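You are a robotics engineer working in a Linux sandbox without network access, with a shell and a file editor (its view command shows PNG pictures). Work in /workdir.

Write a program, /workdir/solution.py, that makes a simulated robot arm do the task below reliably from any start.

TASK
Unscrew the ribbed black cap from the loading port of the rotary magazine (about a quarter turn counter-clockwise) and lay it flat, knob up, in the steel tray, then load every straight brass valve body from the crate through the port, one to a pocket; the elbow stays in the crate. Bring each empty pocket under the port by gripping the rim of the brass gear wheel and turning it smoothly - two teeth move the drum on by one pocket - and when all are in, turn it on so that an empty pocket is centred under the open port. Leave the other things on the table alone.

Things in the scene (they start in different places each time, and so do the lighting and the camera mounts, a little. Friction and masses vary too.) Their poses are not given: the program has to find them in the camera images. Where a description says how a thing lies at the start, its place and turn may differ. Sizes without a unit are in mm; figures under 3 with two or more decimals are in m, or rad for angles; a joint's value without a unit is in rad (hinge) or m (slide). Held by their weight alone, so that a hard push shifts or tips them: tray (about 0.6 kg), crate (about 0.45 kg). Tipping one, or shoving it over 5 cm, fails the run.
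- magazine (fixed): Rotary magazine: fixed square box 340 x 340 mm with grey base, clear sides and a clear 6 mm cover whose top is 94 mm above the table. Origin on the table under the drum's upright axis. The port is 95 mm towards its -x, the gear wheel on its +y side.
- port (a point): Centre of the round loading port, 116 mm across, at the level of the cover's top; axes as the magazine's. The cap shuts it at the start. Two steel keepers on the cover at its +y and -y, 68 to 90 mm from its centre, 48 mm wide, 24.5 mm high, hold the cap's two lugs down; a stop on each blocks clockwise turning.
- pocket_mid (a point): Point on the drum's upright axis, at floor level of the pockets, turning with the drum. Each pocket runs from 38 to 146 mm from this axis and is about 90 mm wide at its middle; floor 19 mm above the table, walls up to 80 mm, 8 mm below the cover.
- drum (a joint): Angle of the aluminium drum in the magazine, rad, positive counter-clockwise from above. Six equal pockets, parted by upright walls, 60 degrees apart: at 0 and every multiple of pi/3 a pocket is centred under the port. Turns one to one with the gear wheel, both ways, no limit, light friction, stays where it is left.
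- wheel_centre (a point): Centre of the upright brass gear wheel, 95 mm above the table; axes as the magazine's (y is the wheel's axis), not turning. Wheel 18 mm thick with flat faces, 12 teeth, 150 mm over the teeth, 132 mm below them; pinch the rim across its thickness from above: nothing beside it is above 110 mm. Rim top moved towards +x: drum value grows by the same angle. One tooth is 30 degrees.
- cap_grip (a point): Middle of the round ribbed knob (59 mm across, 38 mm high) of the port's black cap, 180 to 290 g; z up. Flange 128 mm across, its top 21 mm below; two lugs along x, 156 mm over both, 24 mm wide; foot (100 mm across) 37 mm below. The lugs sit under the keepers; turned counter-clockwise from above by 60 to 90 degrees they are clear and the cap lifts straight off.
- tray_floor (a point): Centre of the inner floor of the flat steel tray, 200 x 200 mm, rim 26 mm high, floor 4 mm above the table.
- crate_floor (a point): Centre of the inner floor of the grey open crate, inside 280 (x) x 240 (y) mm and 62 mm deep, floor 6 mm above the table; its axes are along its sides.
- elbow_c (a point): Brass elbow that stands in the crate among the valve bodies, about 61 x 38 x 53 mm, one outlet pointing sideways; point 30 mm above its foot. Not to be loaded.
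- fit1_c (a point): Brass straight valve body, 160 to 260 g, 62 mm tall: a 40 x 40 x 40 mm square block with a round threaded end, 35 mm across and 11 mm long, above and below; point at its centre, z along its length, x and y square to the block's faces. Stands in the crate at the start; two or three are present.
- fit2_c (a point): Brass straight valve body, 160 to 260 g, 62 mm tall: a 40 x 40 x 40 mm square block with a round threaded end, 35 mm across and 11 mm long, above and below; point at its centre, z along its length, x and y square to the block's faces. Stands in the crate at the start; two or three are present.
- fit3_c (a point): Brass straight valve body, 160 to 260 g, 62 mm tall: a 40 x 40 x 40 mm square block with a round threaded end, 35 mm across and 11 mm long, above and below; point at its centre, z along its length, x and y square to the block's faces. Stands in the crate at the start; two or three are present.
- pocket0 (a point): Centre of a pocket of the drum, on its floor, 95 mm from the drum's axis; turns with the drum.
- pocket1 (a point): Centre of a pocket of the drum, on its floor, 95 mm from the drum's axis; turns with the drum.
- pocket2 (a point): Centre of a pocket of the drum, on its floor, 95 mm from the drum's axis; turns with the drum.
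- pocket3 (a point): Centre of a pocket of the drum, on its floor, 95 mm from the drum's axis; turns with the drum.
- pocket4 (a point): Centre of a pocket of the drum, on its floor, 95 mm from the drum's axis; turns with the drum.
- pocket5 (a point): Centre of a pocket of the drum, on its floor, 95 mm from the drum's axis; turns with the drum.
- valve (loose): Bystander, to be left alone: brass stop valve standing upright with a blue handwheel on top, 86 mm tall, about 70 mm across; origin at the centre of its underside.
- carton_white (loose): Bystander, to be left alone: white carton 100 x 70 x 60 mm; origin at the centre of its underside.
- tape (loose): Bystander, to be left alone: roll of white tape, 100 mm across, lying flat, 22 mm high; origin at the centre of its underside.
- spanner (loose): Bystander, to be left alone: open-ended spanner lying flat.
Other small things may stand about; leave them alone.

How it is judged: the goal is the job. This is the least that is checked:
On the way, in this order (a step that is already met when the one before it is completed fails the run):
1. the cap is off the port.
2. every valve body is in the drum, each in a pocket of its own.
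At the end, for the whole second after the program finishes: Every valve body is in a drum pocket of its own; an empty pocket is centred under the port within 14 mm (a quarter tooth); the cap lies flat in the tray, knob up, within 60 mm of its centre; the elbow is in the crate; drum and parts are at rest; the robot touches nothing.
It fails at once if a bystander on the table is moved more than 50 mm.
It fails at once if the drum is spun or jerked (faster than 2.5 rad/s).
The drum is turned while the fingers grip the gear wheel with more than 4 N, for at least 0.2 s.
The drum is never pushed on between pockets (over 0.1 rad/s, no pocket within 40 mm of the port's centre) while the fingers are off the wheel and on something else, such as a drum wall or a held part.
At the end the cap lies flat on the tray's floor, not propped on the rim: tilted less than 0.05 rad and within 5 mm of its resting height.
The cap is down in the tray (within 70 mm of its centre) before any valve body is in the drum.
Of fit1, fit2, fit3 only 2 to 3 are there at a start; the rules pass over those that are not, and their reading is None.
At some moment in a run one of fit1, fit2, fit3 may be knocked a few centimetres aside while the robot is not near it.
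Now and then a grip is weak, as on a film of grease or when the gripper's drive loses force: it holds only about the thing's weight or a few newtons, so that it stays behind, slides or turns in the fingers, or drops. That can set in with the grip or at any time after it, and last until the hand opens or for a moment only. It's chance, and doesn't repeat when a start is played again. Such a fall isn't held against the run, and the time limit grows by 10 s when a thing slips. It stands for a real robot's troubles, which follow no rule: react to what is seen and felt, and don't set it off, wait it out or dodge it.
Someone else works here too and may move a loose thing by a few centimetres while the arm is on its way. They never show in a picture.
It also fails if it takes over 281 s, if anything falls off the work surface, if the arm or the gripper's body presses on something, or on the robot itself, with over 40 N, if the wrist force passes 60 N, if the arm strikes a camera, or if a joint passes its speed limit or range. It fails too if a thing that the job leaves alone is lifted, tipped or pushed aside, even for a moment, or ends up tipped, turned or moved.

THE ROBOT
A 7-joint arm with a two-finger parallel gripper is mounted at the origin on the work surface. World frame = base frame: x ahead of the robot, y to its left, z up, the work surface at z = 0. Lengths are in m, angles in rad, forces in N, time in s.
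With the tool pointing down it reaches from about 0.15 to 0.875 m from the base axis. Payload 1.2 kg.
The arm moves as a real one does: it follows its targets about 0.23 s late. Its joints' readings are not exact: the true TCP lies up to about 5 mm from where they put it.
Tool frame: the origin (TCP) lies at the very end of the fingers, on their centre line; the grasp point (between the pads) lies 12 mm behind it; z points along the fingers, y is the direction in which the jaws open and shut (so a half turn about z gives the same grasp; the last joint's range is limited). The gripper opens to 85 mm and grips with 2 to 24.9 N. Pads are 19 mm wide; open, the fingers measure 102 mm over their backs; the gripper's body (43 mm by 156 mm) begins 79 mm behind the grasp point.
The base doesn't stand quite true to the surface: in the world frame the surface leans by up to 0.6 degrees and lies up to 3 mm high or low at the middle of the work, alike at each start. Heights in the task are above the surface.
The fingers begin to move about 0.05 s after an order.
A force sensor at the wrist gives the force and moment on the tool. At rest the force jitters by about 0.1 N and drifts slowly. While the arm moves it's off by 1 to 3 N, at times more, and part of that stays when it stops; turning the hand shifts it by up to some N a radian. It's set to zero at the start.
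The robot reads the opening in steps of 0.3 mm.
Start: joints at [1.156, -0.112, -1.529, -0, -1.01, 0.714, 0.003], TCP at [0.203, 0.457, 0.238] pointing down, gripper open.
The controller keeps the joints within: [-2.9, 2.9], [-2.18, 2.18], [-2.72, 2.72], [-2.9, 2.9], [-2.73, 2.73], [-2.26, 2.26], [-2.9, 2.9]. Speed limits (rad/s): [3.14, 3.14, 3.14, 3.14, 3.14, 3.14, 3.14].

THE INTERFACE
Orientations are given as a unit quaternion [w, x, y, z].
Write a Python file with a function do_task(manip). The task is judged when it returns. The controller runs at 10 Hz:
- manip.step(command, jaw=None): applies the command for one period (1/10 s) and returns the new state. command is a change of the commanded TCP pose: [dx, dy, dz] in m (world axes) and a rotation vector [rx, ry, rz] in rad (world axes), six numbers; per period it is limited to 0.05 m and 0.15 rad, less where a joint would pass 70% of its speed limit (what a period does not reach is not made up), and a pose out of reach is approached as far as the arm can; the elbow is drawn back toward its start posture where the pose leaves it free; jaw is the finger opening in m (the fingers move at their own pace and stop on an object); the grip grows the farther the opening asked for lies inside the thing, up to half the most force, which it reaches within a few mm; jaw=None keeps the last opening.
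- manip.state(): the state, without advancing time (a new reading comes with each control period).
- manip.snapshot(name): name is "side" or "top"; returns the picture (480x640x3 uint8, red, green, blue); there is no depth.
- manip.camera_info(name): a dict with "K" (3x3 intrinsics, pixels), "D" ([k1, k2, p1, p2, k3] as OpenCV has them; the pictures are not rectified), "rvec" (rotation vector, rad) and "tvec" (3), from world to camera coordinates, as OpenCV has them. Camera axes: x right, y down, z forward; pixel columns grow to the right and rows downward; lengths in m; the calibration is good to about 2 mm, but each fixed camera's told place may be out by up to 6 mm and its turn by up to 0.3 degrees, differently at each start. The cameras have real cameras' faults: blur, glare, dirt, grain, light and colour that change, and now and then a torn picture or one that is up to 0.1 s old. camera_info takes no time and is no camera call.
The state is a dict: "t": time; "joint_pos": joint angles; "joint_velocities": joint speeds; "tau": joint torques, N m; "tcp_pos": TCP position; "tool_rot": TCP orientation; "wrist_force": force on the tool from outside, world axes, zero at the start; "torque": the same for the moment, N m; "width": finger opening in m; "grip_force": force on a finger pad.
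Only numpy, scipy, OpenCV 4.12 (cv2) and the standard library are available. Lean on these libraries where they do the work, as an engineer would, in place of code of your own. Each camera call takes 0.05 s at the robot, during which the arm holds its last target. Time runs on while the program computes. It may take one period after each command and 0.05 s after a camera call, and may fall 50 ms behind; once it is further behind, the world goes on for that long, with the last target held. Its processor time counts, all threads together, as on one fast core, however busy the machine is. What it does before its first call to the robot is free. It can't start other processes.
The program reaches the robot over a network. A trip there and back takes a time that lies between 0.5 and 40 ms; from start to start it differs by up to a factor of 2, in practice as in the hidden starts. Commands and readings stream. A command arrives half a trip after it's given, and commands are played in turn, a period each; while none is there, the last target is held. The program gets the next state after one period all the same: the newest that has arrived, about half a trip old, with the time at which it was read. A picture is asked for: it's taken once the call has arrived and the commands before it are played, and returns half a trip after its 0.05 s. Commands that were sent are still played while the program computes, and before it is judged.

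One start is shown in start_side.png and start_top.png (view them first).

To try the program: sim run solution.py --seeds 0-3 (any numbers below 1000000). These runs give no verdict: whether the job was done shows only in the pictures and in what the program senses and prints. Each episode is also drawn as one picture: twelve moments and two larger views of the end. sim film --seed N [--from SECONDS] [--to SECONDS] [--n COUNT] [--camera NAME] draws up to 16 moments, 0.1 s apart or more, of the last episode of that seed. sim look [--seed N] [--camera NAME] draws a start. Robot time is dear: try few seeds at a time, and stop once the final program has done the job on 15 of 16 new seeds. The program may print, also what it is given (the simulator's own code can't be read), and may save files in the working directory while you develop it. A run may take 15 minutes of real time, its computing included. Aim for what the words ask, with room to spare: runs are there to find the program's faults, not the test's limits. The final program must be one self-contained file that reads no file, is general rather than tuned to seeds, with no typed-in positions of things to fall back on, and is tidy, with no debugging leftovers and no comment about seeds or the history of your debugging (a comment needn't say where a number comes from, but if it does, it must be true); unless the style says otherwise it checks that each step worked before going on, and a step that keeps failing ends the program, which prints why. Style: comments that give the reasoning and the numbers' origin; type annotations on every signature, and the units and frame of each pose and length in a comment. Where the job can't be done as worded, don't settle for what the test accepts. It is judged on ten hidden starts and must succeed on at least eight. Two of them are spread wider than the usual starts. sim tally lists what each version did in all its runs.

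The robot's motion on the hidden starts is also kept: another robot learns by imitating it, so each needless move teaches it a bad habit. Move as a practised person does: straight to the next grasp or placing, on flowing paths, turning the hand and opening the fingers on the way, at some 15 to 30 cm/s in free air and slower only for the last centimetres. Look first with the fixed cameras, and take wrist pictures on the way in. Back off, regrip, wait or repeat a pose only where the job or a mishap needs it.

View /workdir/start_side.png

View /workdir/start_top.png

```bash
cd /workdir; ls -la; sim --help; sim run --help; sim look --help; sim film --help; nproc; python3 -c "import cv2,scipy,numpy;print(cv2.__version__,scipy.__version__,numpy.__version__)"; python3 -c "import matplotlib"
```

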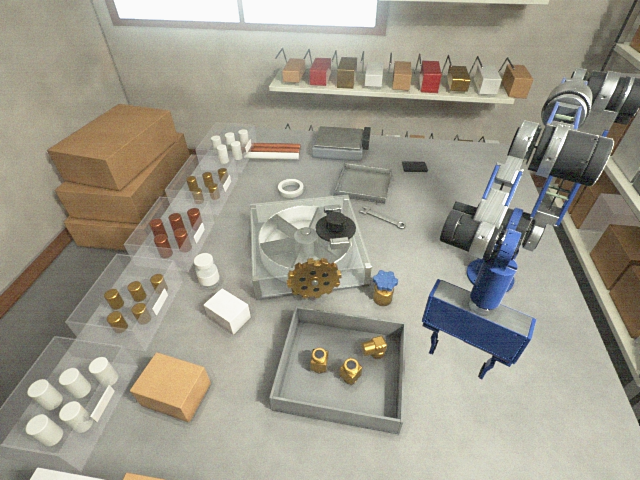

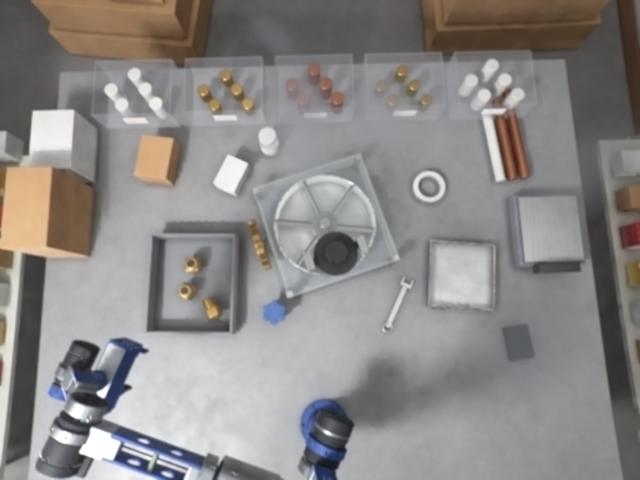

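```text
total 848
drwxr-xr-x  3 agent agent   4096 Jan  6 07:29 .
drwxr-xr-x 23 root  root    4096 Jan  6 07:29 ..
drwxr-xr-x  2 agent agent   4096 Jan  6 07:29 pics
-rw-r--r--  1 agent agent 538676 Jan  1  1970 start_side.png
-rw-r--r--  1 agent agent 314196 Jan  1  1970 start_top.png
usage: sim [-h] {run,look,film,tally} ...

positional arguments:
  {run,look,film,tally}

options:
  -h, --help            show this help message and exit
usage: sim run [-h] [--seeds SEEDS] [--film] program

positional arguments:
  program

options:
  -h, --help     show this help message and exit
  --seeds SEEDS
  --film
usage: sim look [-h] [--seed SEED] [--camera CAMERA]

options:
  -h, --help       show this help message and exit
  --seed SEED
  --camera CAMERA
usage: sim film [-h] [--seed SEED] [--from START] [--to STOP] [--n N]
                [--camera CAMERA]

options:
  -h, --help       show this help message and exit
  --seed SEED
  --from START
  --to STOP
  --n N
  --camera CAMERA
4
4.12.0 1.16.1 2.3.5
Traceback (most recent call last):
  File "<string>", line 1, in <module>
    import matplotlib
ModuleNotFoundError: No module named 'matplotlib'
```

```bash
cd /workdir; sim look --seed 1; sim look --seed 2 --camera top; ls -la pics; sim tally
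mkdir -p data
cat > grab.py <<'E'
import numpy as np, pickle, time, os
def do_task(manip):
    d={'state':manip.state()}
    for c in('top','side'):
        d[c+'_info']=manip.camera_info(c)
        d[c]=[]
    for i in range(4):
        for c in('top','side'):
            d[c].append(manip.snapshot(c))
    print(d['state'],d['top_info'],d['side_info'], manip.state()['t'])
    pickle.dump(d,open('data/g_%d.pkl'%len(os.listdir('data')),'wb'))
E
sim run grab.py --seeds 0-1; ls data pics
```

```text
picture: /workdir/pics/look_1.png
picture: /workdir/pics/look_2.png
total 720
drwxr-xr-x 2 agent agent   4096 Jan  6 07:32 .
drwxr-xr-x 3 agent agent   4096 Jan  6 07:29 ..
-rw-r--r-- 1 agent agent 377593 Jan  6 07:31 look_1.png
-rw-r--r-- 1 agent agent 346140 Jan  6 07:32 look_2.png
no runs yet
seed 0: ran (1.73 s)
  peaks (forces smoothed over 0.04 s; joint_speed as a share of its limit): {'wrist_N': 0.08, 'joint_speed': 0.0}
  printed:
    {'t': 0.0, 'joint_pos': array([ 1.15312023, -0.10789898, -1.5294608 ,  0.00277337, -1.01577806,
            0.7112643 ,  0.00318085]), 'joint_velocities': array([-0.00186739, -0.00060385, -0.00115169, -0.00584737,  0.00076031,
            0.00286044, -0.00064289]), 'tau': array([ 7.67487056e-02, -1.27744832e+01,  1.80619916e+01, -2.34214947e-01,
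            1.29785425e+00,  9.51059875e-03,  6.92326911e-03]), 'tcp_pos': array([0.20256378, 0.45548532, 0.23615719]), 'tool_rot': array([-3.68494644e-03, -5.43982546e-01,  8.39088089e-01, -7.68015900e-04]), 'wrist_force': array([0., 0., 0.]), 'torque': array([-0.00341517, -0.00220906, -0.00513696]), 'grip_force': 0.0, 'width': 0.084672} {'K': array([[426.58666667,   0.        , 319.5       ],
           [  0.        , 426.58666667, 239.5       ],
           [  0.        ,   0.        ,   1.        ]]), 'D': array([-0.05,  0.06,  0.  ,  0.  ,  0.  ]), 'rvec': array([ 2.12741131, -2.14236952,  0.18601618]), 'tvec': array([0.00642968, 0.53039483, 1.20367953])} {'K': array([[382.3,   0. , 320.9],
           [  0. , 382.3, 238.3],
           [  0. ,   0. ,   1. ]]), 'D': array([0., 0., 0., 0., 0.]), 'rvec': array([ 0.21499389, -2.82596181,  1.23459567]), 'tvec': array([0.51615221, 0.1229961 , 1.15865522])} 0.4333
seed 1: ran (1.72 s)
  peaks (forces smoothed over 0.04 s; joint_speed as a share of its limit): {'wrist_N': 0.08, 'joint_speed': 0.0}
  printed:
    {'t': 0.0, 'joint_pos': array([ 1.15312167, -0.10789765, -1.52946282,  0.00277193, -1.01577765,
            0.71126812,  0.00317799]), 'joint_velocities': array([-1.65563919e-03, -6.60720333e-05,  1.61105903e-03, -4.59463908e-03,
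            9.42084835e-04,  1.76126489e-03, -2.28019253e-04]), 'tau': array([ 7.77530348e-02, -1.27670100e+01,  1.80655842e+01, -2.25318982e-01,
            1.30451125e+00,  1.23808171e-02,  6.80625947e-03]), 'tcp_pos': array([0.20256301, 0.45548388, 0.23615549]), 'tool_rot': array([-3.68738807e-03, -5.43984254e-01,  8.39086969e-01, -7.70455500e-04]), 'wrist_force': array([0., 0., 0.]), 'torque': array([ 0.00506921, -0.01159811,  0.00343142]), 'grip_force': 0.0, 'width': 0.084672} {'K': array([[426.58666667,   0.        , 319.5       ],
           [  0.        , 426.58666667, 239.5       ],
           [  0.        ,   0.        ,   1.        ]]), 'D': array([-0.05,  0.06,  0.  ,  0.  ,  0.  ]), 'rvec': array([ 2.10671866, -2.1494697 ,  0.1889649 ]), 'tvec': array([0.0285295 , 0.52617082, 1.22299304])} {'K': array([[382.3,   0. , 320.9],
           [  0. , 382.3, 238.3],
           [  0. ,   0. ,   1. ]]), 'D': array([0., 0., 0., 0., 0.]), 'rvec': array([ 0.14826903, -2.82151237,  1.21733231]), 'tvec': array([0.51888236, 0.09198366, 1.18127253])} 0.4167
2 run
data:
g_0.pkl
g_1.pkl

pics:
look_1.png
look_2.png
```

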